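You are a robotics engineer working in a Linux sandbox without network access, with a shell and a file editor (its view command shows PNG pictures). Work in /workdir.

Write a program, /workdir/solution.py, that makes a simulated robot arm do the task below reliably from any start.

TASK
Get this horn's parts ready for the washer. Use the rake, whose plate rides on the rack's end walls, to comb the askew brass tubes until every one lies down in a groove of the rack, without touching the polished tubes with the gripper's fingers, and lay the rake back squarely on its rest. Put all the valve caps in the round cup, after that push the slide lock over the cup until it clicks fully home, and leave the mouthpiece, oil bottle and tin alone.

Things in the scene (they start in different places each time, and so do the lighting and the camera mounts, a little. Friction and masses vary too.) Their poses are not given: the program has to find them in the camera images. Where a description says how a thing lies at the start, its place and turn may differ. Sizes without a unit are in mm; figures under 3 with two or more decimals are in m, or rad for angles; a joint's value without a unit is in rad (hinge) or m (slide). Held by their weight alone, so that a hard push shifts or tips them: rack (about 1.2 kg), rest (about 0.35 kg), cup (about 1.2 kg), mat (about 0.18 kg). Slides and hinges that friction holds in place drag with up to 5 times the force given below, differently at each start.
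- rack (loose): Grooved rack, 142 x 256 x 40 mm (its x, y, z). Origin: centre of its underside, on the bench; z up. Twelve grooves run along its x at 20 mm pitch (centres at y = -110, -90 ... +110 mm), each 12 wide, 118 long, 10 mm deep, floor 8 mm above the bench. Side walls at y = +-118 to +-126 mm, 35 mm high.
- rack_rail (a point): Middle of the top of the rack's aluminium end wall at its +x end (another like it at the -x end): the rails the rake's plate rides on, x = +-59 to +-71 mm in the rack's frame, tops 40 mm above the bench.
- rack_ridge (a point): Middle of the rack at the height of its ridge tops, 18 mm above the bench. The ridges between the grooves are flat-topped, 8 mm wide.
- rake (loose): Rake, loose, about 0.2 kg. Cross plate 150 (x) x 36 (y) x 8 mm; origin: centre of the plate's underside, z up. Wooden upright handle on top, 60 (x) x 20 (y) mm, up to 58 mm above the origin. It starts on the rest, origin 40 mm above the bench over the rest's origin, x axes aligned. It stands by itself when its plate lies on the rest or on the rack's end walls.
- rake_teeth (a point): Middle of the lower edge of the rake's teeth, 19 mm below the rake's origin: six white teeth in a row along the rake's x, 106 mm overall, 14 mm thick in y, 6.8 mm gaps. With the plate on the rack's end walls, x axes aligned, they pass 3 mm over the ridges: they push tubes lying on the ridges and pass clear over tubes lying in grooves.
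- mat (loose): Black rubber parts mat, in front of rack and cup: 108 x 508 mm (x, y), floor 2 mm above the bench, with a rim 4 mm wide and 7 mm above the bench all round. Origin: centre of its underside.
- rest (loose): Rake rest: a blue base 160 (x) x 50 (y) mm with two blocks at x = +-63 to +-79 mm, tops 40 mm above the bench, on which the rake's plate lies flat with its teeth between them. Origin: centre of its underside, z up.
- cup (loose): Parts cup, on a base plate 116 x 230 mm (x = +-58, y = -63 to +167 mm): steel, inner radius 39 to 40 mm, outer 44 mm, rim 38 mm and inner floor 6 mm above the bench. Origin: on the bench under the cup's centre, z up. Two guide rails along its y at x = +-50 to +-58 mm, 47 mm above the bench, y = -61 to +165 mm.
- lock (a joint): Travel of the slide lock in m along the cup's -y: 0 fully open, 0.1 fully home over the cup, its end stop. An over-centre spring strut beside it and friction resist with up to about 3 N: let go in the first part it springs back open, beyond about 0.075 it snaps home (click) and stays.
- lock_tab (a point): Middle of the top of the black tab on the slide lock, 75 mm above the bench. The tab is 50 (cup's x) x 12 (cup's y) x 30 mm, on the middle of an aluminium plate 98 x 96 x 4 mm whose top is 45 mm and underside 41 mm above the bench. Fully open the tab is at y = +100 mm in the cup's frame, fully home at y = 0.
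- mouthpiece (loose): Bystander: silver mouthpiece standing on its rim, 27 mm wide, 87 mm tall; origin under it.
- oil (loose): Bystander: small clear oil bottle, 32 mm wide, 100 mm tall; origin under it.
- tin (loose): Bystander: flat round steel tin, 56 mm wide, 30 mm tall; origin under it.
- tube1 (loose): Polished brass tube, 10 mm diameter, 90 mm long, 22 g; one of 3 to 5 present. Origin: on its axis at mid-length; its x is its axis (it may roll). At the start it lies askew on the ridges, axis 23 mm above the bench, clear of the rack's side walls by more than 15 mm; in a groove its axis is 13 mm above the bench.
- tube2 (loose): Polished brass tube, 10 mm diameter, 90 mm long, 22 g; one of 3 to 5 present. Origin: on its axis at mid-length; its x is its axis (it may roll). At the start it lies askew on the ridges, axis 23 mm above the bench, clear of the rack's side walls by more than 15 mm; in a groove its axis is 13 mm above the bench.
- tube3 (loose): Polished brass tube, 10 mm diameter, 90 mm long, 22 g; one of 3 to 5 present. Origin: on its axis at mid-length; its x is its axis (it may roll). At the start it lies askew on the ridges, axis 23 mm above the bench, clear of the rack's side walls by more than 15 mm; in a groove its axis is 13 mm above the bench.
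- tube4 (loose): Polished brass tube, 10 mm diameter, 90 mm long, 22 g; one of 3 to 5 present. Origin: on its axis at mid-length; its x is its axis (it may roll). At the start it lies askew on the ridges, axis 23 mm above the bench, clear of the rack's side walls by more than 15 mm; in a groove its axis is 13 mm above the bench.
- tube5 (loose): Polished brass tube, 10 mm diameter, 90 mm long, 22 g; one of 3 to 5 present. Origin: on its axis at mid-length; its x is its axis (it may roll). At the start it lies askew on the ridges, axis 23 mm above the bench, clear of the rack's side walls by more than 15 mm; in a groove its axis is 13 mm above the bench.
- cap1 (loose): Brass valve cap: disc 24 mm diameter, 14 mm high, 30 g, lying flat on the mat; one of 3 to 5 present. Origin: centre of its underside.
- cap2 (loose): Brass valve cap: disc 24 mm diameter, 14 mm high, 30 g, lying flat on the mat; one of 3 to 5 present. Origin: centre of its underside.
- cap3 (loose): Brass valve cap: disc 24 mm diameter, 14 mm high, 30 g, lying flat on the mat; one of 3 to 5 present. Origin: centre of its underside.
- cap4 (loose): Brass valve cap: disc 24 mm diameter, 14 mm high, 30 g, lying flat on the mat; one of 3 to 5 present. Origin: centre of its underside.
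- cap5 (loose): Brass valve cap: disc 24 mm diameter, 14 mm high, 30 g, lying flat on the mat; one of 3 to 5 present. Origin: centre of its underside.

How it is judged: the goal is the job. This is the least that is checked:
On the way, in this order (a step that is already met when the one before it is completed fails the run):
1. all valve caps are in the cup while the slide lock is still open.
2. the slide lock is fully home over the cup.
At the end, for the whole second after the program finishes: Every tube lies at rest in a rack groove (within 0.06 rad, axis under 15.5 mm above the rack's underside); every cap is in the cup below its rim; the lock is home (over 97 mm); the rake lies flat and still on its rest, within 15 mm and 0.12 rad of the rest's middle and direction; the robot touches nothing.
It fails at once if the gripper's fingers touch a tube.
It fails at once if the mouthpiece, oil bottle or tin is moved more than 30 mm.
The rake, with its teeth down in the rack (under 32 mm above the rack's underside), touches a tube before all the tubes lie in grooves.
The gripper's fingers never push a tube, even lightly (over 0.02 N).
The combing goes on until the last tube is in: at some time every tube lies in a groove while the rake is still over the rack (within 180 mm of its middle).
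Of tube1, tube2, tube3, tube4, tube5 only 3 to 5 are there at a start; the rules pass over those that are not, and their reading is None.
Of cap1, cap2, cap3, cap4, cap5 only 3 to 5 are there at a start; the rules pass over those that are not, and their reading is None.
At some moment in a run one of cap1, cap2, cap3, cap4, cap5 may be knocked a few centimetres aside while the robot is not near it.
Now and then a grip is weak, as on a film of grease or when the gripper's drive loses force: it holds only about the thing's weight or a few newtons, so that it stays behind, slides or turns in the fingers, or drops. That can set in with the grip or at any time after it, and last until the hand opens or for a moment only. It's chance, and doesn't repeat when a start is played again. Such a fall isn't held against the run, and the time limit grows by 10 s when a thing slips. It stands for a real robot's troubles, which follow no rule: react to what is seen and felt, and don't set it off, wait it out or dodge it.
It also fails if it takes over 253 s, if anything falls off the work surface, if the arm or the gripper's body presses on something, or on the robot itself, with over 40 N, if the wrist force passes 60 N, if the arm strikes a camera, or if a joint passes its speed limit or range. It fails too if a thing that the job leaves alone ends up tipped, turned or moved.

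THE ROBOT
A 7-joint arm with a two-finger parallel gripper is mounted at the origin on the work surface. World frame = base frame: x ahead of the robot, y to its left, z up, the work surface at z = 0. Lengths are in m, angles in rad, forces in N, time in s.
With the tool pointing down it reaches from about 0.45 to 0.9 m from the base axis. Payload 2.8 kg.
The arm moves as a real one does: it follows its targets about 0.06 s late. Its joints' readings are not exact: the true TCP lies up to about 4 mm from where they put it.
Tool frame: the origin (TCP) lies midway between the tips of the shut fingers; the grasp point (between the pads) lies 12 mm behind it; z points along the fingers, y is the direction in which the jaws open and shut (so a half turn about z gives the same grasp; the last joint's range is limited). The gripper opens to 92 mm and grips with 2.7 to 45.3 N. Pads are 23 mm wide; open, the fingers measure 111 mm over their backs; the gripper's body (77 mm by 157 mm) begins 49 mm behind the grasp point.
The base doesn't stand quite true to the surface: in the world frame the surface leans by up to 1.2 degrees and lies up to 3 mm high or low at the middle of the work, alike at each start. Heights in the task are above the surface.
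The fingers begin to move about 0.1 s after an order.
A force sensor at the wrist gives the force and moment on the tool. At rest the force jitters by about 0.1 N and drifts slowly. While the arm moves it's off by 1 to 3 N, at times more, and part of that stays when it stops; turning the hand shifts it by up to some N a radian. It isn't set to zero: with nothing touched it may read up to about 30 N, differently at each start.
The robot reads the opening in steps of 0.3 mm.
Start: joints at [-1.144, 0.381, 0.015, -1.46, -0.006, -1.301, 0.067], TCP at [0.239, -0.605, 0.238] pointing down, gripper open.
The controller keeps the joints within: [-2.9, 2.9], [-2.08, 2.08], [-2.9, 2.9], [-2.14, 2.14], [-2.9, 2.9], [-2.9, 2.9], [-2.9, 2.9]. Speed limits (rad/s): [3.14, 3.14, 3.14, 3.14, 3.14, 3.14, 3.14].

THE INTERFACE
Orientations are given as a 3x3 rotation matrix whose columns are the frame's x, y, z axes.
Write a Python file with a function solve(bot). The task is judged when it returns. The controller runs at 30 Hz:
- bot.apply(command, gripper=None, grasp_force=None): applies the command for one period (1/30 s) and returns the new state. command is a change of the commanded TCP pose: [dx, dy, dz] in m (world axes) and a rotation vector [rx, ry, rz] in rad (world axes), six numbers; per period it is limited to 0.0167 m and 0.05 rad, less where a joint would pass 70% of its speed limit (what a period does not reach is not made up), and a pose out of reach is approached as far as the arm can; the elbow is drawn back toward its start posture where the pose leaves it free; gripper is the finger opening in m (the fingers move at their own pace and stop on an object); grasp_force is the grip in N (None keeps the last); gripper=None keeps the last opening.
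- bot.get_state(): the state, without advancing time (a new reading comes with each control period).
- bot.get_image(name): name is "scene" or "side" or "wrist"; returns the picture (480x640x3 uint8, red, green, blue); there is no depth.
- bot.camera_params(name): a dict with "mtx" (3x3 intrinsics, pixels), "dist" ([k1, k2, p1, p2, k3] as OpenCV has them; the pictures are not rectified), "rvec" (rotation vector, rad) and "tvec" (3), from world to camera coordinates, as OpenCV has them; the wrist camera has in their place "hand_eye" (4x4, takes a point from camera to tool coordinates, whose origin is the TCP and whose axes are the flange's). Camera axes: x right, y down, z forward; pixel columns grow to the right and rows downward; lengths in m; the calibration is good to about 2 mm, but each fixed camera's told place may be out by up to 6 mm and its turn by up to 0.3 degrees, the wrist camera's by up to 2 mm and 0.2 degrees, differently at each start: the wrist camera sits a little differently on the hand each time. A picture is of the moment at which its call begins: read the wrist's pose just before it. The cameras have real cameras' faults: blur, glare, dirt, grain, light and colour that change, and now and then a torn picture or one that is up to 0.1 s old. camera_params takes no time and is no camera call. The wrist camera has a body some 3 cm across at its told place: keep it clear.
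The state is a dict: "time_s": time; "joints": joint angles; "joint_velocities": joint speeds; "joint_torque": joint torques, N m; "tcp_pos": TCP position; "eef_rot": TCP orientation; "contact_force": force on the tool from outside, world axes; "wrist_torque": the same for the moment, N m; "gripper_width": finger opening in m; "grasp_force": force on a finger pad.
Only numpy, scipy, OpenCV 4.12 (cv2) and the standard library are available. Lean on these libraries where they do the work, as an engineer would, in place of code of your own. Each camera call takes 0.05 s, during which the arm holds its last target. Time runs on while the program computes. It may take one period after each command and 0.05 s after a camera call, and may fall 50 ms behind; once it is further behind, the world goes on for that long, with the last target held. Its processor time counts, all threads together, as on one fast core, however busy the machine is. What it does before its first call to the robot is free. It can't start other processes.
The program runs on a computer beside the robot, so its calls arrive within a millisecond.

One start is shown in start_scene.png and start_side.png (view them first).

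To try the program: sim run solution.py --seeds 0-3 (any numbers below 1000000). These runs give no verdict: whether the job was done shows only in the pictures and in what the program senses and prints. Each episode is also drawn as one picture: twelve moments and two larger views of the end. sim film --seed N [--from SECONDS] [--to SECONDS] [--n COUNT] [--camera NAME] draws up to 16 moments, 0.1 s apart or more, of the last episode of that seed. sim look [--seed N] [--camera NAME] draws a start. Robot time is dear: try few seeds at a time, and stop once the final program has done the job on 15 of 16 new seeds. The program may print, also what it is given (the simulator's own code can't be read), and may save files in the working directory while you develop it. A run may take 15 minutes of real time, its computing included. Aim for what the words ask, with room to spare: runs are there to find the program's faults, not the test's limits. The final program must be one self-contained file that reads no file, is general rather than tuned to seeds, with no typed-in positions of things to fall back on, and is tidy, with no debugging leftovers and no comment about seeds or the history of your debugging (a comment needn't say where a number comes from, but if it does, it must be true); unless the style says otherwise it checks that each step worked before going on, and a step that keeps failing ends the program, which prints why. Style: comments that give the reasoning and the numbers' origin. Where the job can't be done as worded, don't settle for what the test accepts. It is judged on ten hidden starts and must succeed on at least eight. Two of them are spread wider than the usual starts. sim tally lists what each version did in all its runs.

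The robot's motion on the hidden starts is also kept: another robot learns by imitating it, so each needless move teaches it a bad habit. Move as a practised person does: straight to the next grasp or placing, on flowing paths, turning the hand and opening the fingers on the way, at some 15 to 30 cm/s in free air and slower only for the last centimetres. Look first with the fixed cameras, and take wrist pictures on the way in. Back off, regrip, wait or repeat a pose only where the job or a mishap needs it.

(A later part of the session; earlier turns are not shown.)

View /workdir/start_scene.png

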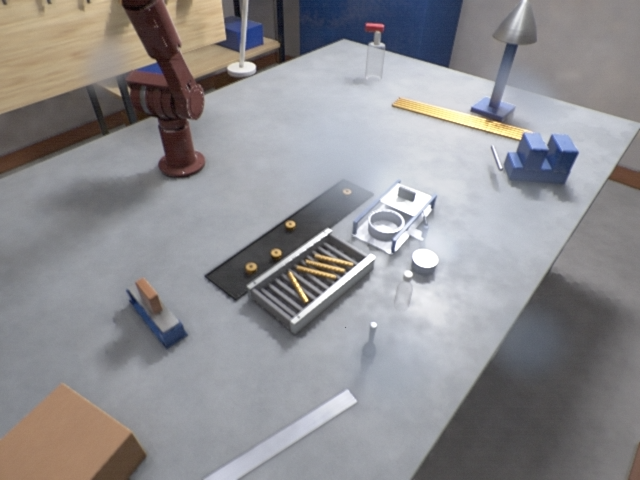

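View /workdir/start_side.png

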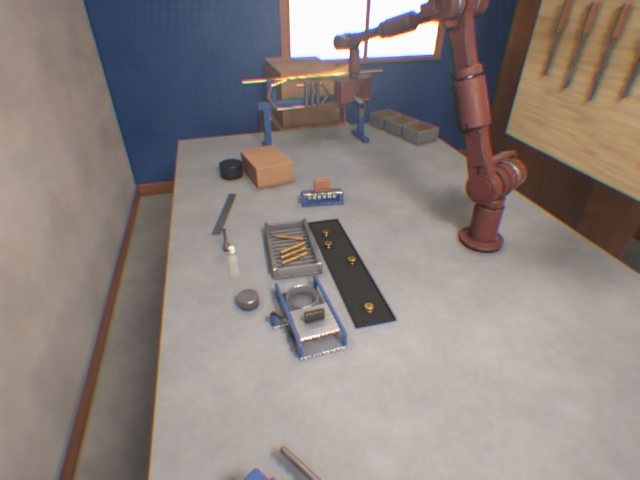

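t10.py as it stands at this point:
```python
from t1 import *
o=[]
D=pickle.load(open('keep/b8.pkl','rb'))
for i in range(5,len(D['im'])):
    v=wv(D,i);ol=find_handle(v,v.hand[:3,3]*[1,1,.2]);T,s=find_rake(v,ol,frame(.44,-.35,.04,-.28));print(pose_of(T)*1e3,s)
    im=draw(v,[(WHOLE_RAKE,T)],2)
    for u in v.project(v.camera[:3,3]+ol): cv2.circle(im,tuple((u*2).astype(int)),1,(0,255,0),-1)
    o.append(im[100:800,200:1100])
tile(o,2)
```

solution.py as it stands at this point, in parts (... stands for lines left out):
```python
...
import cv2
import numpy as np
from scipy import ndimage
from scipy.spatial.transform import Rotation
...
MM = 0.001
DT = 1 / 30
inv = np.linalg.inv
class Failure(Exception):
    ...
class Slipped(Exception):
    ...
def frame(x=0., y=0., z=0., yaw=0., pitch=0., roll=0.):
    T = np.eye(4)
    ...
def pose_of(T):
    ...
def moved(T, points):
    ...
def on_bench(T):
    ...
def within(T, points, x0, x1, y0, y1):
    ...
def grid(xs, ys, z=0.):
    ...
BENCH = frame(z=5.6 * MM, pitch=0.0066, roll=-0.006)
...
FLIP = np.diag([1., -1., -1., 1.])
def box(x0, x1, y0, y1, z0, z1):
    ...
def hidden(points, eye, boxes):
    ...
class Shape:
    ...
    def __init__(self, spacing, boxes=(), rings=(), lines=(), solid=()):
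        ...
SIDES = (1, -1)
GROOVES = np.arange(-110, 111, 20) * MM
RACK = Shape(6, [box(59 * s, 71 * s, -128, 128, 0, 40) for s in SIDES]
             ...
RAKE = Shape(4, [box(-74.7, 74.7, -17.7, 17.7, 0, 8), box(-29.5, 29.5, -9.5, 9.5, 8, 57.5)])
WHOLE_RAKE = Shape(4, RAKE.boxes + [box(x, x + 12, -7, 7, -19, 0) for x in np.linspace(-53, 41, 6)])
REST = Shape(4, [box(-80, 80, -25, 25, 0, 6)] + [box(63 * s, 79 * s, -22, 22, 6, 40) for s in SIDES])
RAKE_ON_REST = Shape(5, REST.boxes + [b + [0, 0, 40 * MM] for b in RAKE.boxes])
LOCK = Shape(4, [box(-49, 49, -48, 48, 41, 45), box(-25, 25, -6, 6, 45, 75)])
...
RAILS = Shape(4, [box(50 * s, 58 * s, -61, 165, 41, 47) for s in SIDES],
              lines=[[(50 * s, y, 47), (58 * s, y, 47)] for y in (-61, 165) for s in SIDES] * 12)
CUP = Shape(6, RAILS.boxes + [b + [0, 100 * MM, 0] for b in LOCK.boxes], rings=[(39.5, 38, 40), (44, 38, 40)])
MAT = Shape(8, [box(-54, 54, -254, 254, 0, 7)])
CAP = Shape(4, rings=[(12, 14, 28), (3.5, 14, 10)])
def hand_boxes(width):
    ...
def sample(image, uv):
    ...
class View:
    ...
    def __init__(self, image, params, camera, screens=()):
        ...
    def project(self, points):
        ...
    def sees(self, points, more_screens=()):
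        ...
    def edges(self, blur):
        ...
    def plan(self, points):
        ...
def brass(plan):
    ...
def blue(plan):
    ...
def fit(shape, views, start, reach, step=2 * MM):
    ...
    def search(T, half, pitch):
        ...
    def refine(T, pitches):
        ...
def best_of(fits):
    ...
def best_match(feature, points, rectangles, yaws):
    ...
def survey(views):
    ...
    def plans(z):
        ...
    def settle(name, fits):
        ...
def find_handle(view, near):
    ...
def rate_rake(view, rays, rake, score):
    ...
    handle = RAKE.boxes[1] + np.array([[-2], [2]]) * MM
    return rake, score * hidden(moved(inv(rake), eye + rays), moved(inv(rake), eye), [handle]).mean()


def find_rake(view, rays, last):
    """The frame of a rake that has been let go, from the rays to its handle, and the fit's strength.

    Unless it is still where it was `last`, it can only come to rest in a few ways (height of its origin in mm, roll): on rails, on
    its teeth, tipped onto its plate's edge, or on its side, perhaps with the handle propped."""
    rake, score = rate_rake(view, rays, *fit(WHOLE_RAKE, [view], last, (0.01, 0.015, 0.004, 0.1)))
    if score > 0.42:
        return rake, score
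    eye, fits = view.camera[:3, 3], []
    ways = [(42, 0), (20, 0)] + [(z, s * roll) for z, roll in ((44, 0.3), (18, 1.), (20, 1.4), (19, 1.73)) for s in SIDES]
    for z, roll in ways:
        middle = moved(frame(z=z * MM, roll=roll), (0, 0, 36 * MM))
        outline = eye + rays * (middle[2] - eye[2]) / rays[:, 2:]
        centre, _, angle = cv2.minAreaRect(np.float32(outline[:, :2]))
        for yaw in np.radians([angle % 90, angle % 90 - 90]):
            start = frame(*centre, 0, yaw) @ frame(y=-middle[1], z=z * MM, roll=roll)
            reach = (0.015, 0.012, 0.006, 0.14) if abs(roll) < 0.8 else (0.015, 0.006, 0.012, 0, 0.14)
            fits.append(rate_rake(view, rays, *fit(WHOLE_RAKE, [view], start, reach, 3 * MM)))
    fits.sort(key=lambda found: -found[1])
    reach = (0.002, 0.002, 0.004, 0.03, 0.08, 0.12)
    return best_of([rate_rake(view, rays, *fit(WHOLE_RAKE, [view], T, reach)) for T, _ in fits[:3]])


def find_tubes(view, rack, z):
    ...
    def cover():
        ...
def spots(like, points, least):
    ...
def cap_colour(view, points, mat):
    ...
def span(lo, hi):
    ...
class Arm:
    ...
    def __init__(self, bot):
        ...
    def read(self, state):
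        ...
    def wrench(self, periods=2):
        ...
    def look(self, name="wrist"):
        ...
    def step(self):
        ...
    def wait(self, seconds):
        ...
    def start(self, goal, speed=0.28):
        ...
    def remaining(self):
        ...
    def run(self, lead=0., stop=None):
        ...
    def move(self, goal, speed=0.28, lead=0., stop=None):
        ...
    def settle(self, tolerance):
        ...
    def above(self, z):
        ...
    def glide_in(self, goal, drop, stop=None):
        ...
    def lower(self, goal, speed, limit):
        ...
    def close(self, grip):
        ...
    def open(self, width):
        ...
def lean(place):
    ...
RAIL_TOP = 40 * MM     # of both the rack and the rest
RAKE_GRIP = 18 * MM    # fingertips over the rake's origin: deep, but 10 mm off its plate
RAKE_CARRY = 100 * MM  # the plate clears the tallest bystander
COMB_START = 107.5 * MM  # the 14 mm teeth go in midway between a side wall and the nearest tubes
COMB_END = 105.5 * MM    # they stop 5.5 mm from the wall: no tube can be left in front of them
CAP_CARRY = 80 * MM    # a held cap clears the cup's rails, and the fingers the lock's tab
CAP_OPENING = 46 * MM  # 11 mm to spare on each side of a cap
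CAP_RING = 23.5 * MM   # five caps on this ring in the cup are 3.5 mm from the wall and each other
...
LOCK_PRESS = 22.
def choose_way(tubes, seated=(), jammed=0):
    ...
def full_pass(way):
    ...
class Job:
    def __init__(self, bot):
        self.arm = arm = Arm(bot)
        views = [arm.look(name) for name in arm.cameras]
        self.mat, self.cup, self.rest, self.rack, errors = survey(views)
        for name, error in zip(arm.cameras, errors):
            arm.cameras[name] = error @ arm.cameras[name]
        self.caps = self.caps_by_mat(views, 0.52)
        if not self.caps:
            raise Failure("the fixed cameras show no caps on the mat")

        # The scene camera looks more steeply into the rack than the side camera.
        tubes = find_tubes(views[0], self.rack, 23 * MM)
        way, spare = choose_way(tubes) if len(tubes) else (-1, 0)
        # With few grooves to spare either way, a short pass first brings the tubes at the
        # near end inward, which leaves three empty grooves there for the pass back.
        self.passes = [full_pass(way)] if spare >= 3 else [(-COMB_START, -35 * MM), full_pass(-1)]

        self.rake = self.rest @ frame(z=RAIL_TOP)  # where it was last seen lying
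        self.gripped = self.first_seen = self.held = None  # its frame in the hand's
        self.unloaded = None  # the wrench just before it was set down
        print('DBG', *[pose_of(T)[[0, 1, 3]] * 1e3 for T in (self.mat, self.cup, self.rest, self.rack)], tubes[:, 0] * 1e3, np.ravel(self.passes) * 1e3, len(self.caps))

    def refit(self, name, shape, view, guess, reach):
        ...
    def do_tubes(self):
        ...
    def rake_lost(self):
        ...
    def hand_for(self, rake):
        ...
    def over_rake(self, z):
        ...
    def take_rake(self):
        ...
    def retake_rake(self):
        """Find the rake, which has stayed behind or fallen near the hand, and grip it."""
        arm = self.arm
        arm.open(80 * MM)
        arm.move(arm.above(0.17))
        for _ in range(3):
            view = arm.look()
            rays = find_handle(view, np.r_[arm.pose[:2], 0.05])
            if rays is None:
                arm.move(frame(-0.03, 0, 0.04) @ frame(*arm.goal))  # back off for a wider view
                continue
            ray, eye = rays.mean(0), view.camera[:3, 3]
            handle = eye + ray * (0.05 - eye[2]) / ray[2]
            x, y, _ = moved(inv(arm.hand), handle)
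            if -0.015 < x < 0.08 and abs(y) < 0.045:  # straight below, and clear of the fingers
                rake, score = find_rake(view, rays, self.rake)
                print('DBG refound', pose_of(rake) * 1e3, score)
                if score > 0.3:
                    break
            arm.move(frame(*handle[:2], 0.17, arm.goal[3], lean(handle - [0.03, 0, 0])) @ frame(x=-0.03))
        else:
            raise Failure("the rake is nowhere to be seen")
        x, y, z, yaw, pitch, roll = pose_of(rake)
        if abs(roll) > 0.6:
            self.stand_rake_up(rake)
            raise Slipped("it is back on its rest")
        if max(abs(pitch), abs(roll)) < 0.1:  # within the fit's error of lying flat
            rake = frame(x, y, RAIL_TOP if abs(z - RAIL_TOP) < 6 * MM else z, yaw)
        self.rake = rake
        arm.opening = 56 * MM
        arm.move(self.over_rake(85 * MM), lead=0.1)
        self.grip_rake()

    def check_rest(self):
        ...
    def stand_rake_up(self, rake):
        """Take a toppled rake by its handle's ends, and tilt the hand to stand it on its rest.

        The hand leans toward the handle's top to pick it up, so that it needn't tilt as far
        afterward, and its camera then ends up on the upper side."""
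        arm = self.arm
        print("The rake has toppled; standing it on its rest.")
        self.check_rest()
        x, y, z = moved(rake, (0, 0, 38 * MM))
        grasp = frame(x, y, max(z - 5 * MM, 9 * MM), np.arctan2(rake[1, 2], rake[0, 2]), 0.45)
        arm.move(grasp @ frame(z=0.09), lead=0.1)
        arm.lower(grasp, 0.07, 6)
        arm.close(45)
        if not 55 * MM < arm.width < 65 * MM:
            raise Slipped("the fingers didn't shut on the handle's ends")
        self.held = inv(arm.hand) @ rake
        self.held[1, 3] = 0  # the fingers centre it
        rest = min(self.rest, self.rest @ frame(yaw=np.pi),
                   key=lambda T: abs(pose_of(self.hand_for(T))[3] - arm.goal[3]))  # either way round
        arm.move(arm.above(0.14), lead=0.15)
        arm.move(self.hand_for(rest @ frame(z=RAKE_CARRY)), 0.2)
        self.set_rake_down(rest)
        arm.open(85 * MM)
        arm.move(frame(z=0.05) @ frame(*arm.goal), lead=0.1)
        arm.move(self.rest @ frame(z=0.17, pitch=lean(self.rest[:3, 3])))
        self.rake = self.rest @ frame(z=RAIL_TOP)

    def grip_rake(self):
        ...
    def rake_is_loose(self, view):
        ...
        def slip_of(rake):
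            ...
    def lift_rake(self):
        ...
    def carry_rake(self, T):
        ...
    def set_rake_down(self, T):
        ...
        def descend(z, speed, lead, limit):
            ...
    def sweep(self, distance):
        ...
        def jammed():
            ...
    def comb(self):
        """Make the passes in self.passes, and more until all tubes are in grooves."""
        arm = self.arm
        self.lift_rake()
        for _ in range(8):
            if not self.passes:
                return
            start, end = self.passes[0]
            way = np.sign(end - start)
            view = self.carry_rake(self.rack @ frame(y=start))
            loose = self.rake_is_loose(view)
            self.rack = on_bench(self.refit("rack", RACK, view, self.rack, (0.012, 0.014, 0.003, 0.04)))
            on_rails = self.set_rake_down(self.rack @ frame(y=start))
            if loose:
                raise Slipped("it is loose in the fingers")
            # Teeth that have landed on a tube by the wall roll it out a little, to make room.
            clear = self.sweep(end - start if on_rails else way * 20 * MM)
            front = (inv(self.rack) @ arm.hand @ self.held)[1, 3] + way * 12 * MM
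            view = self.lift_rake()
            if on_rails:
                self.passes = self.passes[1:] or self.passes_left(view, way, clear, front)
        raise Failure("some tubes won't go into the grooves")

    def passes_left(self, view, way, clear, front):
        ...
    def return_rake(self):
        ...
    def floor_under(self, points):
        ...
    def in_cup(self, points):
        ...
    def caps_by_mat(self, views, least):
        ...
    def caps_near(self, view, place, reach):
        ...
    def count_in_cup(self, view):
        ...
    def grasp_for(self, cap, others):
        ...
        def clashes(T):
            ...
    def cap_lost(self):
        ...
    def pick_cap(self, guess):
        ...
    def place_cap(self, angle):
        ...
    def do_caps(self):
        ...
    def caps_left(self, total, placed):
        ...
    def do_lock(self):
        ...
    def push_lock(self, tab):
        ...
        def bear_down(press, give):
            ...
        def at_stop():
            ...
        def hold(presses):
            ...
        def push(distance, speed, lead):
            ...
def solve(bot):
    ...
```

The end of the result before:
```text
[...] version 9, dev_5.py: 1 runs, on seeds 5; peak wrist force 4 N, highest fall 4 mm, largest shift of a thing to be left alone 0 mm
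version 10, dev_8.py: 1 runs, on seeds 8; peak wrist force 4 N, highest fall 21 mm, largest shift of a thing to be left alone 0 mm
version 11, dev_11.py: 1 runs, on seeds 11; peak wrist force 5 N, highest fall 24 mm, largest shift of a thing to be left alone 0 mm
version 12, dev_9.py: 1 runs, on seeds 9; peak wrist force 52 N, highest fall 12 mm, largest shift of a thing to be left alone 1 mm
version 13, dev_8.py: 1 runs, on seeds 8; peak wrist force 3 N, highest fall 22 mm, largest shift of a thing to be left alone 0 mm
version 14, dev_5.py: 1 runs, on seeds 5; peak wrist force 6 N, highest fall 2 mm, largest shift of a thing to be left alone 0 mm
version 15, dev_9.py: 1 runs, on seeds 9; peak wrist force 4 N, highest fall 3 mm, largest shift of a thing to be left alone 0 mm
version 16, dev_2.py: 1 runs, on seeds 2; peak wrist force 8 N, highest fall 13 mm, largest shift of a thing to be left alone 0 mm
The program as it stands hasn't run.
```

```bash
cd /workdir && sed -n 785,840p solution.py; echo ......; sed -n 1098,1190p solution.py; cat inj.py; cat t1.py
```

```text
        x, _, z, _, pitch, _ = pose_of(inv(arm.hand) @ self.rake)
        self.gripped = frame(x, 0, z, 0, pitch)  # the flat pads centre and square it
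        # Height and pitch are better known from the grip than from a picture. What the
        # camera makes of them now is the mark against which any slip will show.
        rake, _ = fit(RAKE, [arm.look()], arm.hand @ self.gripped, (0.006, 0.003, 0.006, 0, 0.03), 1.5 * MM)
        self.first_seen = inv(arm.hand) @ rake
        x, y = (inv(self.gripped) @ self.first_seen)[:2, 3]
        self.gripped = self.held = self.gripped @ frame(x, y)
        print('DBG first', pose_of(inv(self.gripped) @ self.first_seen)[[2, 4]] * 1e3, np.r_[x,y,_/10] * 1e3)

    def rake_is_loose(self, view):
        """Measure the rake in the hand. True if it has slid or turned, or the grip has gone weak.

        Rake and rack are then seen by the same camera, so its mounting error cancels."""
        hand = self.arm.hand
        if self.rake_lost():
            raise Slipped("it has left the fingers")

        def slip_of(rake):
            slip = inv(hand @ self.first_seen) @ rake
            x, _, z, _, pitch, _ = pose_of(slip)
            return slip, abs(x) > 5 * MM or abs(z) > 6 * MM or abs(pitch) > 0.06  # beyond the fit's scatter

        # Between flat pads it can only slide in x and z, and pitch.
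        rake, score = fit(RAKE, [view], hand @ self.first_seen, (0.006, 0, 0.006, 0, 0.04), 1.5 * MM)
        if score < 0.38 or slip_of(rake)[1]:
            starts = [hand @ frame(z=-z * MM, pitch=pitch) @ self.first_seen
                      for z in (0, 12, 24, 36) for pitch in (-0.4, -0.2, 0, 0.2, 0.4)]
            rake, score = best_of([(rake, score + 0.03)]  # a new place must be clearly better
                                  + [fit(RAKE, [view], T, (0.012, 0, 0.006, 0, 0.1), 3 * MM) for T in starts])
        view.screens.append((rake, RAKE.boxes))
        slip, shifted = slip_of(rake)
        print('DBG held', pose_of(slip)[[0, 2, 4]] * 1e3, '%.2f' % score)
        self.held = self.gripped @ (slip if shifted else frame(*slip[:3, 3]))
        return shifted or self.arm.squeeze < 5  # the rake weighs 2 N

    def lift_rake(self):
        """Lift the rake, and check by a picture, which is returned, that it has come along."""
        arm = self.arm
        support = arm.hand @ self.held
        if arm.move(arm.above(arm.goal[2] + RAKE_CARRY - support[2, 3]), 0.2, lead=0.1, stop=self.rake_lost):
            self.rake = support
            raise Slipped("it stayed behind")
        view = arm.look()
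        if self.rake_is_loose(view):
            self.set_rake_down(frame(z=support[2, 3] - RAIL_TOP) @ on_bench(support))
            raise Slipped("it is loose in the fingers")
        return view

    def carry_rake(self, T):
        """Bring the rake in over T, and take a picture there."""
        if self.arm.glide_in(self.hand_for(T @ frame(z=RAKE_CARRY)), 18 * MM, self.rake_lost):
            raise Slipped("it fell")
        return self.arm.look()

    def set_rake_down(self, T):
......
                return left
        if self.count_in_cup(view) < total:
            raise Failure("a cap has gone missing")
        return []

    # ------------------------------------------------------------ the lock

    def do_lock(self):
        arm = self.arm
        tab = 100 * MM
        for _ in range(3):
            self.push_lock(tab)
            arm.move(arm.above(0.11), lead=0.1)
            view = arm.look()
            self.cup = self.refit("cup's rails", RAILS, view, self.cup, (0.006, 0.016, 0.004, 0.04))
            lock, score = fit(LOCK, [view], self.cup, (0.002, 0.01))
            if score < 0.3:
                lock, score = best_of([fit(LOCK, [view], self.cup @ frame(y=y), (0.002, 0.016))
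                                       for y in (0, 0.03, 0.06, 0.09)])
            tab = (inv(self.cup) @ lock)[1, 3]
            print('DBG tab %.1f %.2f' % (tab * 1e3, score))
            self.cup = on_bench(self.cup)
            if tab < 2 * MM:
                arm.run()
                return
            print("The lock isn't home yet; pushing again.")
        raise Failure("the lock won't go home")

    def push_lock(self, tab):
        """Set the shut fingertips on the lock's plate just behind its tab, at y = `tab`, and push."""
        arm = self.arm
        behind = 19 * MM  # half the tab (6), a finger (about 9) and a 4 mm gap
        arm.opening = 0.
        arm.move(self.cup @ frame(y=tab + behind, z=92 * MM), lead=0.1)
        arm.move(self.cup @ frame(y=tab + behind, z=52 * MM), 0.14, lead=0.12)
        free = arm.wrench(6)
        if not arm.lower(self.cup @ frame(y=tab + behind, z=38 * MM), 0.03, 4):
            raise Failure("the fingers don't find the lock's plate")
        axes = self.cup[:3, :3]
        drags = []
        log = []

        def bear_down(press, give):
            """Press down, yielding along the cup's x and y as `give` says: under load the arm
            bends sideways, and would take the cup along. The gains are in mm a newton."""
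            force = axes.T @ (arm.wrench() - free)[:3]
            arm.goal[:3] += axes @ ((force - [0, 0, press]) * [*give, 0.05]) * MM
            arm.goal[2] = max(arm.goal[2], 25 * MM)
            drags.append(force[1])
            log.append(np.r_[(inv(self.cup) @ arm.hand)[:3, 3] * 1e3, force])

        def at_stop():
            # A stiff lock needs a firmer hold: each newton down adds about 0.2 N to it.
            bear_down(np.clip(5 * np.mean(drags[-4:]) - 6, LOCK_PRESS, 30), (0.07, 0))
            left = (inv(self.cup) @ arm.hand)[1, 3] - behind
            return (left < 4 * MM and drags[-1] > min(drags[-10:]) + 3.5) or drags[-1] > 18

        def hold(presses):
            for press in presses:
                arm.step()
                bear_down(press, (0.16, 0.16))

        def push(distance, speed, lead):
            return arm.move(frame(*-axes[:, 1] * distance) @ frame(*arm.goal), speed, lead, at_stop)

        arm.pressing = [0, 1, 2]
        hold([LOCK_PRESS] * 9)
        arm.pressing = [0, 2]
        # Briskly, then gently into the end stop, allowing for the gap if the fingertips slide.
        if not push(max(tab - 10 * MM, 0), 0.09, 0.17):
            push(min(tab, 10 * MM) + 9 * MM, 0.03, 0)
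        print('DBG lock end', log[-1], 'max', abs(np.array(log)[:,3:]).max(0))
        arm.pressing = [0, 1, 2]
        hold(np.linspace(12, -8, 12))  # ease off before lifting, or the arm would spring forward
        arm.pressing = []
        arm.start(frame(*axes[:, 1] * 5 * MM) @ frame(*arm.goal), 0.05)  # away from the tab


def solve(bot):
    try:
        job = Job(bot)
        job.do_tubes()
        job.do_caps()
        job.do_lock()
        print("Done: tubes in their grooves, rake on its rest, caps in the cup, lock home.")
    except Failure as why:
        print(f"Stopped: {why}.")

def _apply(s,c,g=None,f=None):
    t=s.b.get_state()['time_s']
    for t0,n,w in FAULTS:
        if t>=t0:
            k=s.__dict__.setdefault('cnt',{});k[t0]=k.get(t0,0)+1
            if k[t0]<=n and g==0:g=w
    r=s.b.apply(c,g,f);s.log.append(((c,g,f),r));return r
Rec.apply=_apply
if SKIP=='caps': Job.do_caps=Job.do_lock=lambda s:None
if SKIP=='rake':
    Job.do_lock=lambda s:None
    Job.do_tubes=lambda s:s.arm.move(s.rest@frame(z=.13))
exec(open('solution.py').read())
import pickle,glob,time,sys
def fixedv(p,im):
    T=np.eye(4);T[:3,:3]=cv2.Rodrigues(p['rvec'])[0];T[:3,3]=p['tvec']
    return View(im,p,inv(BENCH)@inv(T))
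def draw(v,items,sc=2):
    im=cv2.resize(v.image[...,::-1],None,fx=sc,fy=sc,interpolation=cv2.INTER_CUBIC)
    for sh,T in items:
        ok=v.sees(moved(T,sh.points),[(T,sh.boxes)])
        for u in v.project(moved(T,sh.points[ok])): cv2.circle(im,tuple(np.round((u+.5)*sc-.5).astype(int)),1,(255,0,255),-1)
    return im
def wv(D,k):
    n,s,im=D['im'][k]
    if n!='wrist': return fixedv(D['cp'][n],im)
    T=np.eye(4);T[:3,:3]=s['eef_rot'];T[:3,3]=s['tcp_pos'];T=inv(BENCH)@T
    v=View(im,D['cp'][n],T@D['cp'][n]['hand_eye'],[(T@FLIP,hand_boxes(s['gripper_width']))]);v.hand=T@FLIP;v.t=s['time_s'];v.w=s['gripper_width'];return v
def tile(o,c,name='m.png'):
    o=list(o)
    while len(o)%c:o.append(o[0]*0)
    cv2.imwrite(name,np.vstack([np.hstack(o[i:i+c]) for i in range(0,len(o),c)]))
np.set_printoptions(precision=1,suppress=True,linewidth=190)
if __name__=='__main__':
  o=[];VERB=1
  for f in sorted(glob.glob('f/*')):
   for k in (1,):
    D=pickle.load(open(f,'rb'));vs=[fixedv(D[n][0],D[n][1][k]) for n in('scene','side')]
    t=time.process_time();mat,cup,rest,rack,err=survey(vs)
    J=Job.__new__(Job);J.mat,J.cup,J.rest,J.rack=mat,cup,rest,rack;caps=J.caps_in(vs);tb=find_tubes(vs[0],rack,.023);t=time.process_time()-t
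    print('%.2f'%t,err[0][:2,3]*1e3,len(caps),tb[:,0]*1e3,(np.array(plan_pass(tb,np.zeros(0)))*1e3).round().tolist())
    if k:o.append(draw(vs[0],[(RAKE_ON_REST,rest),(Shape(6,RACK.boxes[:4],solid=RACK.boxes[4:]),rack),(CUP,cup),(MAT,mat)]+[(CAP,frame(*c[:2])) for c in caps],2)[260:780,300:940])
  tile(o,4)
```

```bash
cd /workdir && cp solution.py keep/sol_v17.py && python3 - <<'E'
s=open('solution.py').read()
def rep(a,b):
    global s
    assert s.count(a)==1,a
    s=s.replace(a,b)
rep('''        self.lift_rake()
        for _ in range(8):
            if not self.passes:
                return
''','''        for _ in range(9):
            view = self.lift_rake()
            if self.swept and within(self.rack, arm.pose[:3], -40, 40, -130, 130):
                self.passes = self.passes[1:] or self.passes_left(view, *self.swept)
            self.swept = None
            if not self.passes:
                return
''')
rep('''            front = (inv(self.rack) @ arm.hand @ self.held)[1, 3] + way * 12 * MM
            view = self.lift_rake()
            if on_rails:
                self.passes = self.passes[1:] or self.passes_left(view, way, clear, front)
''','''            if on_rails and not self.rake_lost():
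                self.swept = way, clear, (inv(self.rack) @ arm.hand @ self.held)[1, 3] + way * 12 * MM
''')
rep('''        self.unloaded = None  # the wrench just before it was set down
''','''        self.unloaded = None  # the wrench just before it was set down
        self.swept = None  # how a pass went, until the rake has been lifted to see the result
''')
rep('''    Unless it is still where it was `last`, it can only come to rest in a few ways (height of its origin in mm, roll): on rails, on
    its teeth, tipped onto its plate's edge, or on its side, perhaps with the handle propped."""
''','''    Unless it is still where it was `last`, it can only come to rest in a few ways (height of
    its origin in mm, pitch, roll): on rails, on its teeth, tipped onto its plate's edge, on
    its side, or with its handle or one end propped on a 40 mm wall."""
''')
rep('''    ways = [(42, 0), (20, 0)] + [(z, s * roll) for z, roll in ((44, 0.3), (18, 1.), (20, 1.4), (19, 1.73)) for s in SIDES]
    for z, roll in ways:
        middle = moved(frame(z=z * MM, roll=roll), (0, 0, 36 * MM))
''','''    ways = [(42, 0, 0), (20, 0, 0), (44, 0, 0.3), (18, 0, 1.), (20, 0, 1.4), (19, 0, 1.73), (32, 0.2, 0), (39, 0.29, 1.7)]
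    for z, pitch, roll in sorted({(z, a * pitch, b * roll) for z, pitch, roll in ways for a in SIDES for b in SIDES}):
        middle = moved(frame(0, 0, z * MM, 0, pitch, roll), (0, 0, 36 * MM))
''')
rep('''frame(y=-middle[1], z=z * MM, roll=roll)''','''frame(*-middle[:2], z * MM, 0, pitch, roll)''')
rep('''        grasp = frame(x, y, max(z - 5 * MM, 9 * MM), np.arctan2(rake[1, 2], rake[0, 2]), 0.45)
''','''        yaw = np.arctan2(rake[1, 2], rake[0, 2])
        _, across, up = frame(yaw=-yaw)[:3, :3] @ rake[:3, 0]
        grasp = frame(x, y, max(z - 5 * MM, 9 * MM), yaw, 0, np.arctan(up / across)) @ frame(pitch=0.45)
''')
open('solution.py','w').write(s)
E
cat > t10.py <<'E'
from t1 import *
o=[]
D=pickle.load(open(sys.argv[1],'rb'))
for i in range(int(sys.argv[2]),len(D['im'])):
    if D['im'][i][0]!='wrist':continue
    v=wv(D,i);ol=find_handle(v,v.hand[:3,3]*[1,1,.2])
    if ol is None: continue
    t=time.process_time();T,s=find_rake(v,ol,frame(.44,-.35,.04,-.28));print(i,pose_of(T)*1e3,s,time.process_time()-t)
    im=draw(v,[(WHOLE_RAKE,T)],2)
    for u in v.project(v.camera[:3,3]+ol): cv2.circle(im,tuple((u*2).astype(int)),1,(0,255,0),-1)
    o.append(im[100:800,200:1100])
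tile(o[:4],2)
E
python3 t10.py keep/b8.pkl 5
```

View /workdir/m.png

```text
5 [  508.   -176.4    48.5   264.7  -303.8 -1814.3] 0.23263734579086304 2.129245511
6 [  508.1  -175.6    29.5   194.    225.4 -1699.9] 0.2644149701572159 3.169266516
7 [  494.6  -177.8    34.9   246.6  -303.5 -1688.3] 0.25145163233770707 3.173289124
```

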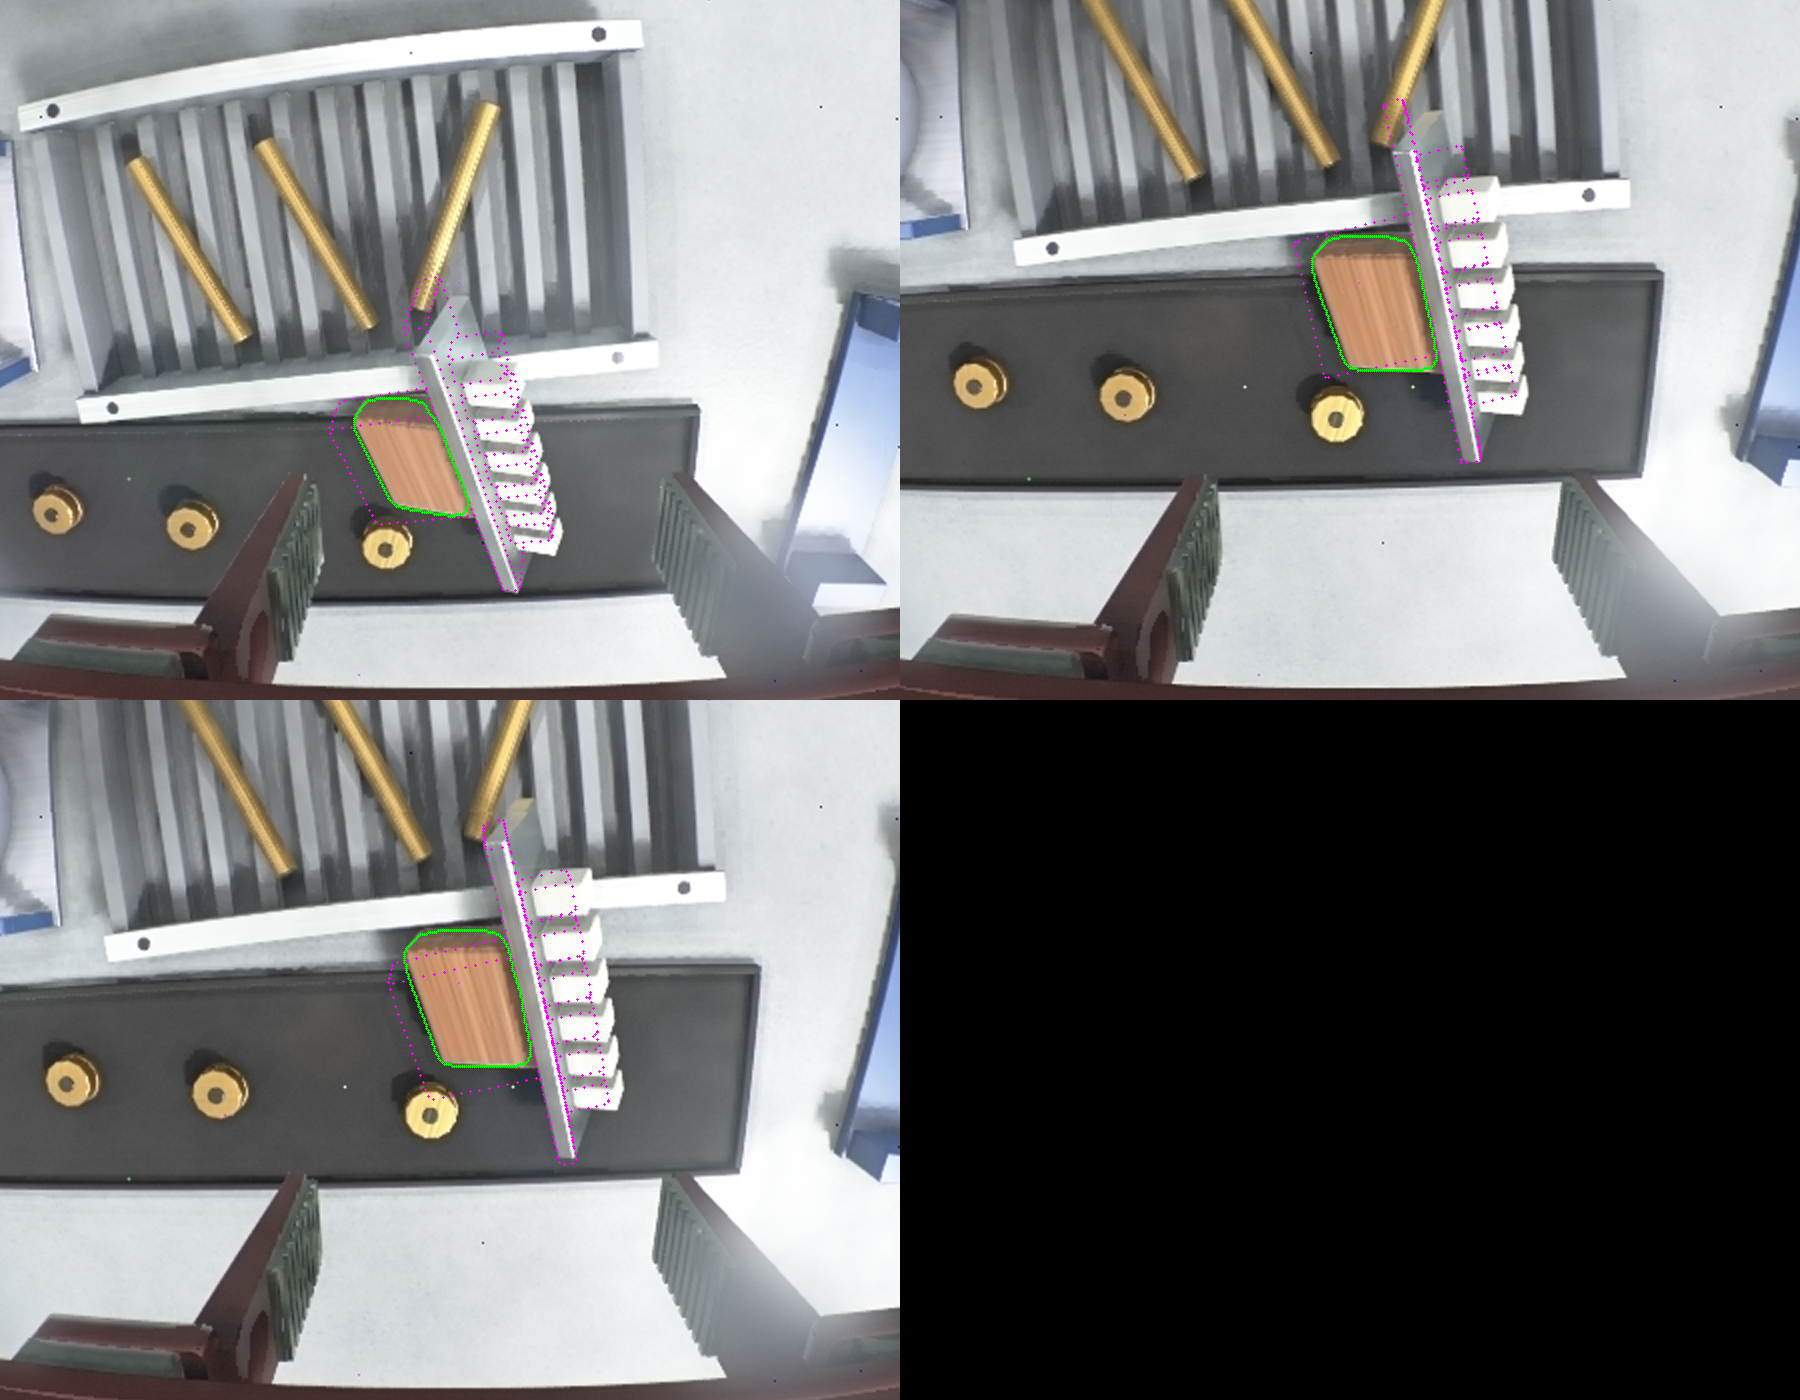

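```bash
cd /workdir && cat > t11.py <<'E'
from t1 import *
D=pickle.load(open('keep/b8.pkl','rb'))
vs=[wv(D,i) for i in (5,6,7)]
R=[]
for p in (-.3,-.45,-.55):
  for r in (-1.7,-2.):
    T=frame(.495,-.177,.04,.24,p,r)
    for k in range(4): T,s=fit(WHOLE_RAKE,vs,T,(.004,.004,.008,.04,.04,.1))
    print(pose_of(T)*1e3,s);R.append((T,s))
T,s=best_of(R)
tile([draw(v,[(WHOLE_RAKE,T)],2)[100:800,200:1100] for v in vs[:2]],2)
E
python3 t11.py
```

View /workdir/m.png

```text
[  496.6  -177.     40.2   255.8  -382.9 -1691.7] 0.2730899453163147
[  499.9  -182.4    45.2   257.1  -362.7 -2081.5] 0.4538668394088745
[  496.5  -177.1    40.2   257.1  -376.2 -1690.2] 0.27315446734428406
[  499.7  -182.4    45.    257.   -357.8 -2078.6] 0.4549296498298645
[  496.4  -176.9    39.7   256.3  -378.5 -1685.8] 0.27095746994018555
[  499.3  -182.5    43.2   255.6  -352.9 -2069.6] 0.4516294598579407
```

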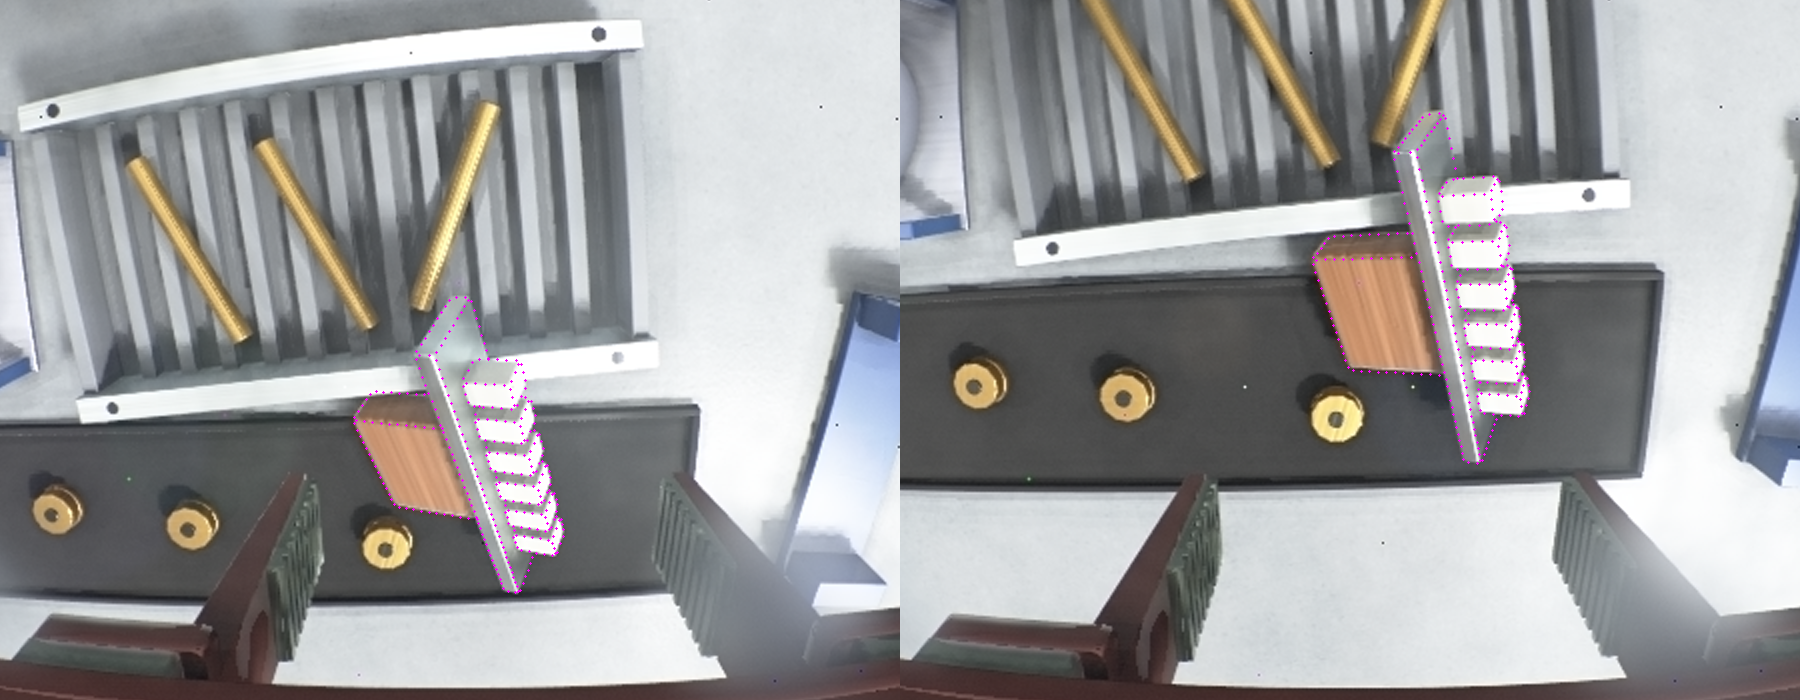

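```bash
cd /workdir && python3 - <<'E'
s=open('solution.py').read()
def rep(a,b):
    global s
    assert s.count(a)==1,a
    s=s.replace(a,b)
rep(", (32, 0.2, 0), (39, 0.29, 1.7)]",", (32, 0.2, 0)]")
rep("on rails, on its teeth, tipped onto its plate's edge, on\n    its side, or with its handle or one end propped on a 40 mm wall.","on rails, on its teeth, tipped onto its plate's edge, on\n    its side with the handle propped or not, or upright with one end on a rail.")
rep('"the rake is nowhere to be seen"','"the rake can\'t be found lying in a way that it can be picked up"')
open('solution.py','w').write(s)
E
cat o/8.txt; cat o/12.txt; cat lg.py; python3 lg.py $(grep -o 'key [0-9]*' o/12.txt | cut -c5-) 3 6 3
```

```text
seed 8: ran (9.34 s, 0.94 s of it while the program computed)
  peaks : {'wrist_N': 3.35, 'joint_speed': 0.16}
  printed:
    [465.4 -34.7  -1.7] [608.3  97.9 -38.1] [ 492.1 -377.8 -165.8] [ 609.4 -122.6   58.7] [-44.5  11.   68. ] [ 107.5 -105.5] 4
    rake [-12.    0.2  -1.8  11.8] 0.48 t=2.4
    first [0.1 2.9] [-1.   0.5 47.7]
    held [-0.2 -0.3  0. ] 0.42
    Picking the rake up again: it fell.
    refound [  506.8  -181.1    11.9   201.1    -2.4 -1538.2] 0.2312500080437336
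    refound [  506.5  -181.8    11.    210.7   -55.5 -1580. ] 0.22015174952420322
    Stopped: the rake is nowhere to be seen.
    key 3721520
seed 8 drawn, picture: /workdir/pics/film_42_8.png
1 run
seed 12: ran (40.82 s, 0.22 s of it while the program computed)
  peaks (forces smoothed over 0.04 s; joint_speed as a share of its limit): {'wrist_N': 22.69, 'joint_speed': 0.22}
  printed:
    [473.5 132.7   3.9] [614.6 271.7 -25.1] [ 410.8 -243.9 -265.8] [618.1  45.3 -80.7] [-68.5 -40.   14.   30.5] [-107.5  105.5] 4
    rake [-11.7  -5.3  -2.   16.9] 0.43 t=2.4
    first [ 2.3 13. ] 1.1822561925378583 -0.14999999999992797 0.5106438994407654
    held [ -0.2  -1.2 -15.9] 0.45
    rack [ 3.8  3.1 -0.8 -0. ] 0.47 t=5.6
    down [ 0.2  1.3 39.6  2.1 -0.  -0.3]
    sweep False [-0.2 -0.9  1.  -0.5] [ 0.4  0.1  2.6 -0.4] [ 0.7  0.6  7.6 -0.4] [ -0.2 107.3  39.7   1.3  -0.1   0.3]
    held [-0.3 -0.3  2.9] 0.46
    rack [ 1.  -1.2 -0.8  2. ] 0.62 t=11.1
    tubes [-52.  -31.   30.5  50.    0.    0.    0.    0. ]
    held [ 0.  -1.3 -8.7] 0.47
    down [-0.1  0.1 39.7  0.5  1.1  0.3]
    placed [ 0.  0. 39. -0.  0.  0.] 0.5807126760482788
    cap [(array([2.9, 2.5]), 0.6), (array([34.1, 85.5]), 0.65)] 0.00
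    grip False 23.2 [-0.7  0.1 -1.5  0.7  1.3 -0.4]
    cup [ 6.2  3.6 -0.6 -2.2] 0.46 t=19.9
    release False 23.5 [-0.7 -1.3 38.8 -1.3  2.2 -1. ]
    cap [(array([14.7,  9. ]), 0.57)] 0.00
    grip False 23.2 [-0.7 -0.4 -1.7 -0.7  1.9 -0.6]
    cup [-0.2  0.5 -1.4  5.6] 0.46 t=25.1
    release False 23.5 [-0.3 -1.5 40.4 -1.9  2.7 -1. ]
    cap [(array([4.1, 4.5]), 0.63), (array([ 4.8, 83.8]), 0.64)] 0.00
    grip False 23.2 [-1.5  2.1 -1.9  3.7  1.8 -0.2]
    cup [-0.7 -0.3 -0.8 -5.6] 0.43 t=29.4
    release False 23.5 [-1.  -0.3 40.2  0.1  3.4 -1.5]
    cap [(array([5.5, 3.5]), 0.56)] 0.00
    grip False 23.2 [-2.3  2.5 -1.8  6.4  2.  -0.4]
    cup [ 0.2 -0.4 -0.6  0. ] 0.46 t=33.9
    release False 23.5 [-0.9 -0.3 40.2  0.2  3.  -1.7]
    counted 3 of 4 4
    lock end [ 1.  16.5 44.1 -0.6  4.9 20.7] max [ 2.9  4.9 23. ]
    cup's rails [ -3.8  -4.5   0.  -18.9] 0.52 t=39.4
    tab 0.2 0.64
    Done: tubes in their grooves, rake on its rest, caps in the cup, lock home.
    key 3922851
seed 12 drawn, picture: /workdir/pics/film_37_12.png
1 run
from t1 import *
D=pickle.load(open('r/%s.pkl'%sys.argv[1],'rb'));a,b=map(float,sys.argv[2:4]);f0=None
for c,s in D['log'][::int(sys.argv[4]) if len(sys.argv)>4 else 1]:
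    if a<=s['time_s']<=b:
        T=np.eye(4);T[:3,:3]=s['eef_rot'];T[:3,3]=s['tcp_pos'];T=inv(BENCH)@T@FLIP
        if f0 is None:f0=s['contact_force'];m0=s['wrist_torque']
        print('%.2f'%s['time_s'],pose_of(T)*1e3,c[0][:3]*3e4,s['contact_force']-f0,(s['wrist_torque']-m0)*10,'%.1f %.1f'%(s['gripper_width']*1e3,s['grasp_force']))
3.00 [ 400.8 -245.4   73.6 -253.4    0.9    1. ] [ -25.5   -8.2 -124.6] [0. 0. 0.] [0. 0. 0.] 55.9 0.0
3.10 [ 397.1 -246.9   61.9 -252.6    3.    -0.2] [ -8.    0.9 -66.2] [-0.2 -0.2 -0.4] [-0.1  0.1  0.1] 55.9 0.0
3.20 [ 395.9 -246.    56.1 -249.2    5.7    0.4] [ 7.3  1.5 -8.9] [-0.5 -0.2 -0.2] [0.  0.3 0.1] 55.9 0.0
3.30 [ 398.9 -244.8   55.2 -245.2   -1.1   -0. ] [ 0.9 -3.1  9.8] [-0.6  0.2  0.2] [ 0.2 -0.3  0.3] 55.9 0.0
3.40 [ 398.7 -244.    55.3 -244.1   -0.4    0.3] [-3.4 -6.6 10.1] [0.  0.6 0.1] [ 0.4 -0.2  0.2] 47.3 0.0
3.50 [ 397.4 -245.6   56.4 -247.9    1.7    0.3] [ 1.3 -3.8  7. ] [-0.6  0.4  0.5] [ 0.1 -0.1  0.2] 24.1 0.0
3.65 [ 396.6 -248.3   57.4 -254.8    0.4   -0.3] [3.8 4.1 5.5] [-0.1  0.1 -1.3] [-0.4  0.2  0.2] 19.8 40.0
3.75 [ 397.4 -246.9   58.3 -252.1    1.4    0.7] [ 4.1  5.9 66.3] [ 0.   0.6 -2.5] [ 0.2 -0.1  0. ] 19.8 40.0
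3.85 [ 397.9 -246.3   66.2 -250.3    1.4    0.6] [  2.    2.6 164.4] [-0.1  0.8 -2.9] [0.  0.1 0.1] 19.8 40.0
3.95 [ 398.3 -246.2   83.5 -249.4    0.6    0.1] [  1.1   1.9 196.6] [-0.1  0.8 -1.6] [-0.  -0.1  0.1] 19.8 40.0
4.05 [ 398.7 -246.3  103.  -248.9   -1.3   -0.5] [ -0.2   2.5 134.8] [-0.4  1.  -0.3] [0.1 0.  0.1] 19.8 40.0
4.15 [ 399.2 -246.   115.6 -248.5   -2.2   -0.9] [30.5 32.5 35.5] [-0.5  0.2 -1. ] [-0.2  0.1  0.1] 19.8 40.0
4.25 [ 400.8 -243.6  118.8 -249.6    0.6   -0.9] [98.2 91.  -1.8] [-1.5 -0.4 -1.6] [-1.4  1.5  0. ] 19.8 40.0
4.35 [ 412.1 -233.4  119.2 -242.5   -1.3    0.2] [166.  153.8  -7.7] [-0.9  0.2 -2.3] [-0.4  0.5  0.1] 19.8 40.0
4.45 [ 430.1 -216.8  118.6 -226.2   -1.2    0.6] [204.1 189.2  -7.1] [ 0.   0.1 -0.9] [-0.2  0.3  0. ] 19.8 40.0
4.55 [ 451.  -197.3  118.1 -207.2   -0.7    0.7] [206.5 191.4  -5.6] [-0.2 -0.2 -1.2] [ 0.  -0.   0.1] 19.8 40.0
4.65 [ 472.7 -176.2  117.7 -185.8   -0.4    1.3] [206.5 191.4  -4.6] [-0.4  0.6 -1.6] [ 0.7 -0.3 -0. ] 19.8 40.0
4.75 [ 494.1 -155.7  117.6 -164.7   -1.2    0.9] [206.5 191.4  -4.1] [-0.2  0.2 -1.9] [ 0.1 -0.1 -0.1] 19.8 40.0
4.85 [ 514.7 -136.2  117.4 -146.1   -0.5    0.6] [206.5 191.4  -4. ] [ 0.  -0.1 -0.9] [ 0.1 -0.  -0.1] 19.8 40.0
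4.95 [ 535.1 -117.5  117.2 -129.2    0.1    0.4] [206.5 191.4  -3.7] [-0.   1.4 -1.3] [ 0.2 -0.1 -0.2] 19.8 40.0
5.05 [ 555.4  -99.4  117.1 -113.4    0.5    0.3] [196.3 181.9  -3.4] [-0.3  0.4 -1.2] [ 0.3 -0.1 -0.2] 19.8 40.0
5.15 [575.5 -81.5 116.9 -97.   -3.7   0.8] [145.3 134.6  -2.2] [ 0.7  1.1 -1.5] [-0.1 -1.5 -0.3] 19.8 40.0
5.25 [589.3 -65.9 116.6 -80.6  -2.6   1.6] [ 74.2  68.8 -29.8] [ 0.8  1.8 -1. ] [ 1.6 -0.7 -0.2] 19.8 40.0
5.35 [595.3 -60.4 113.2 -74.6   0.6   0.1] [ 16.8  15.6 -52.8] [ 0.3  0.8 -1.2] [ 0.8 -0.4 -0.4] 19.8 40.0
5.45 [596.3 -60.6 107.8 -75.7   2.9  -1. ] [ -4.8 -11.1 -54.4] [-0.3  0.1 -1.8] [ 0.2  0.1 -0.2] 19.8 40.0
5.55 [597.3 -64.  103.3 -79.5  -1.5  -2.6] [ -9.2  -3.3 -49.7] [ 0.3  0.2 -1.1] [-0.  -0.5 -0.3] 19.8 40.0
5.70 [593.9 -68.6  98.2 -87.6   4.6  -3.4] [ 13.3  18.7 -61.6] [-0.   0.1 -1.6] [-0.2 -0.  -0.3] 19.8 40.0
5.80 [595.8 -67.   90.8 -86.8   2.3  -2.5] [  29.5   26.3 -117.4] [-0.2  0.1 -0.3] [-0.  -0.2 -0.2] 19.8 40.0
5.90 [599.1 -60.   79.5 -79.1   0.9   1.8] [  6.4   8.5 -24.8] [ 0.1  1.7 -2.7] [ 1.6 -0.2 -0.2] 19.8 40.0
6.00 [600.2 -55.6  76.5 -72.8   0.4   2.4] [ -4.  -11.  -34.3] [ 0.1  1.3 -1. ] [ 1.1  0.1 -0.4] 19.8 40.0
```

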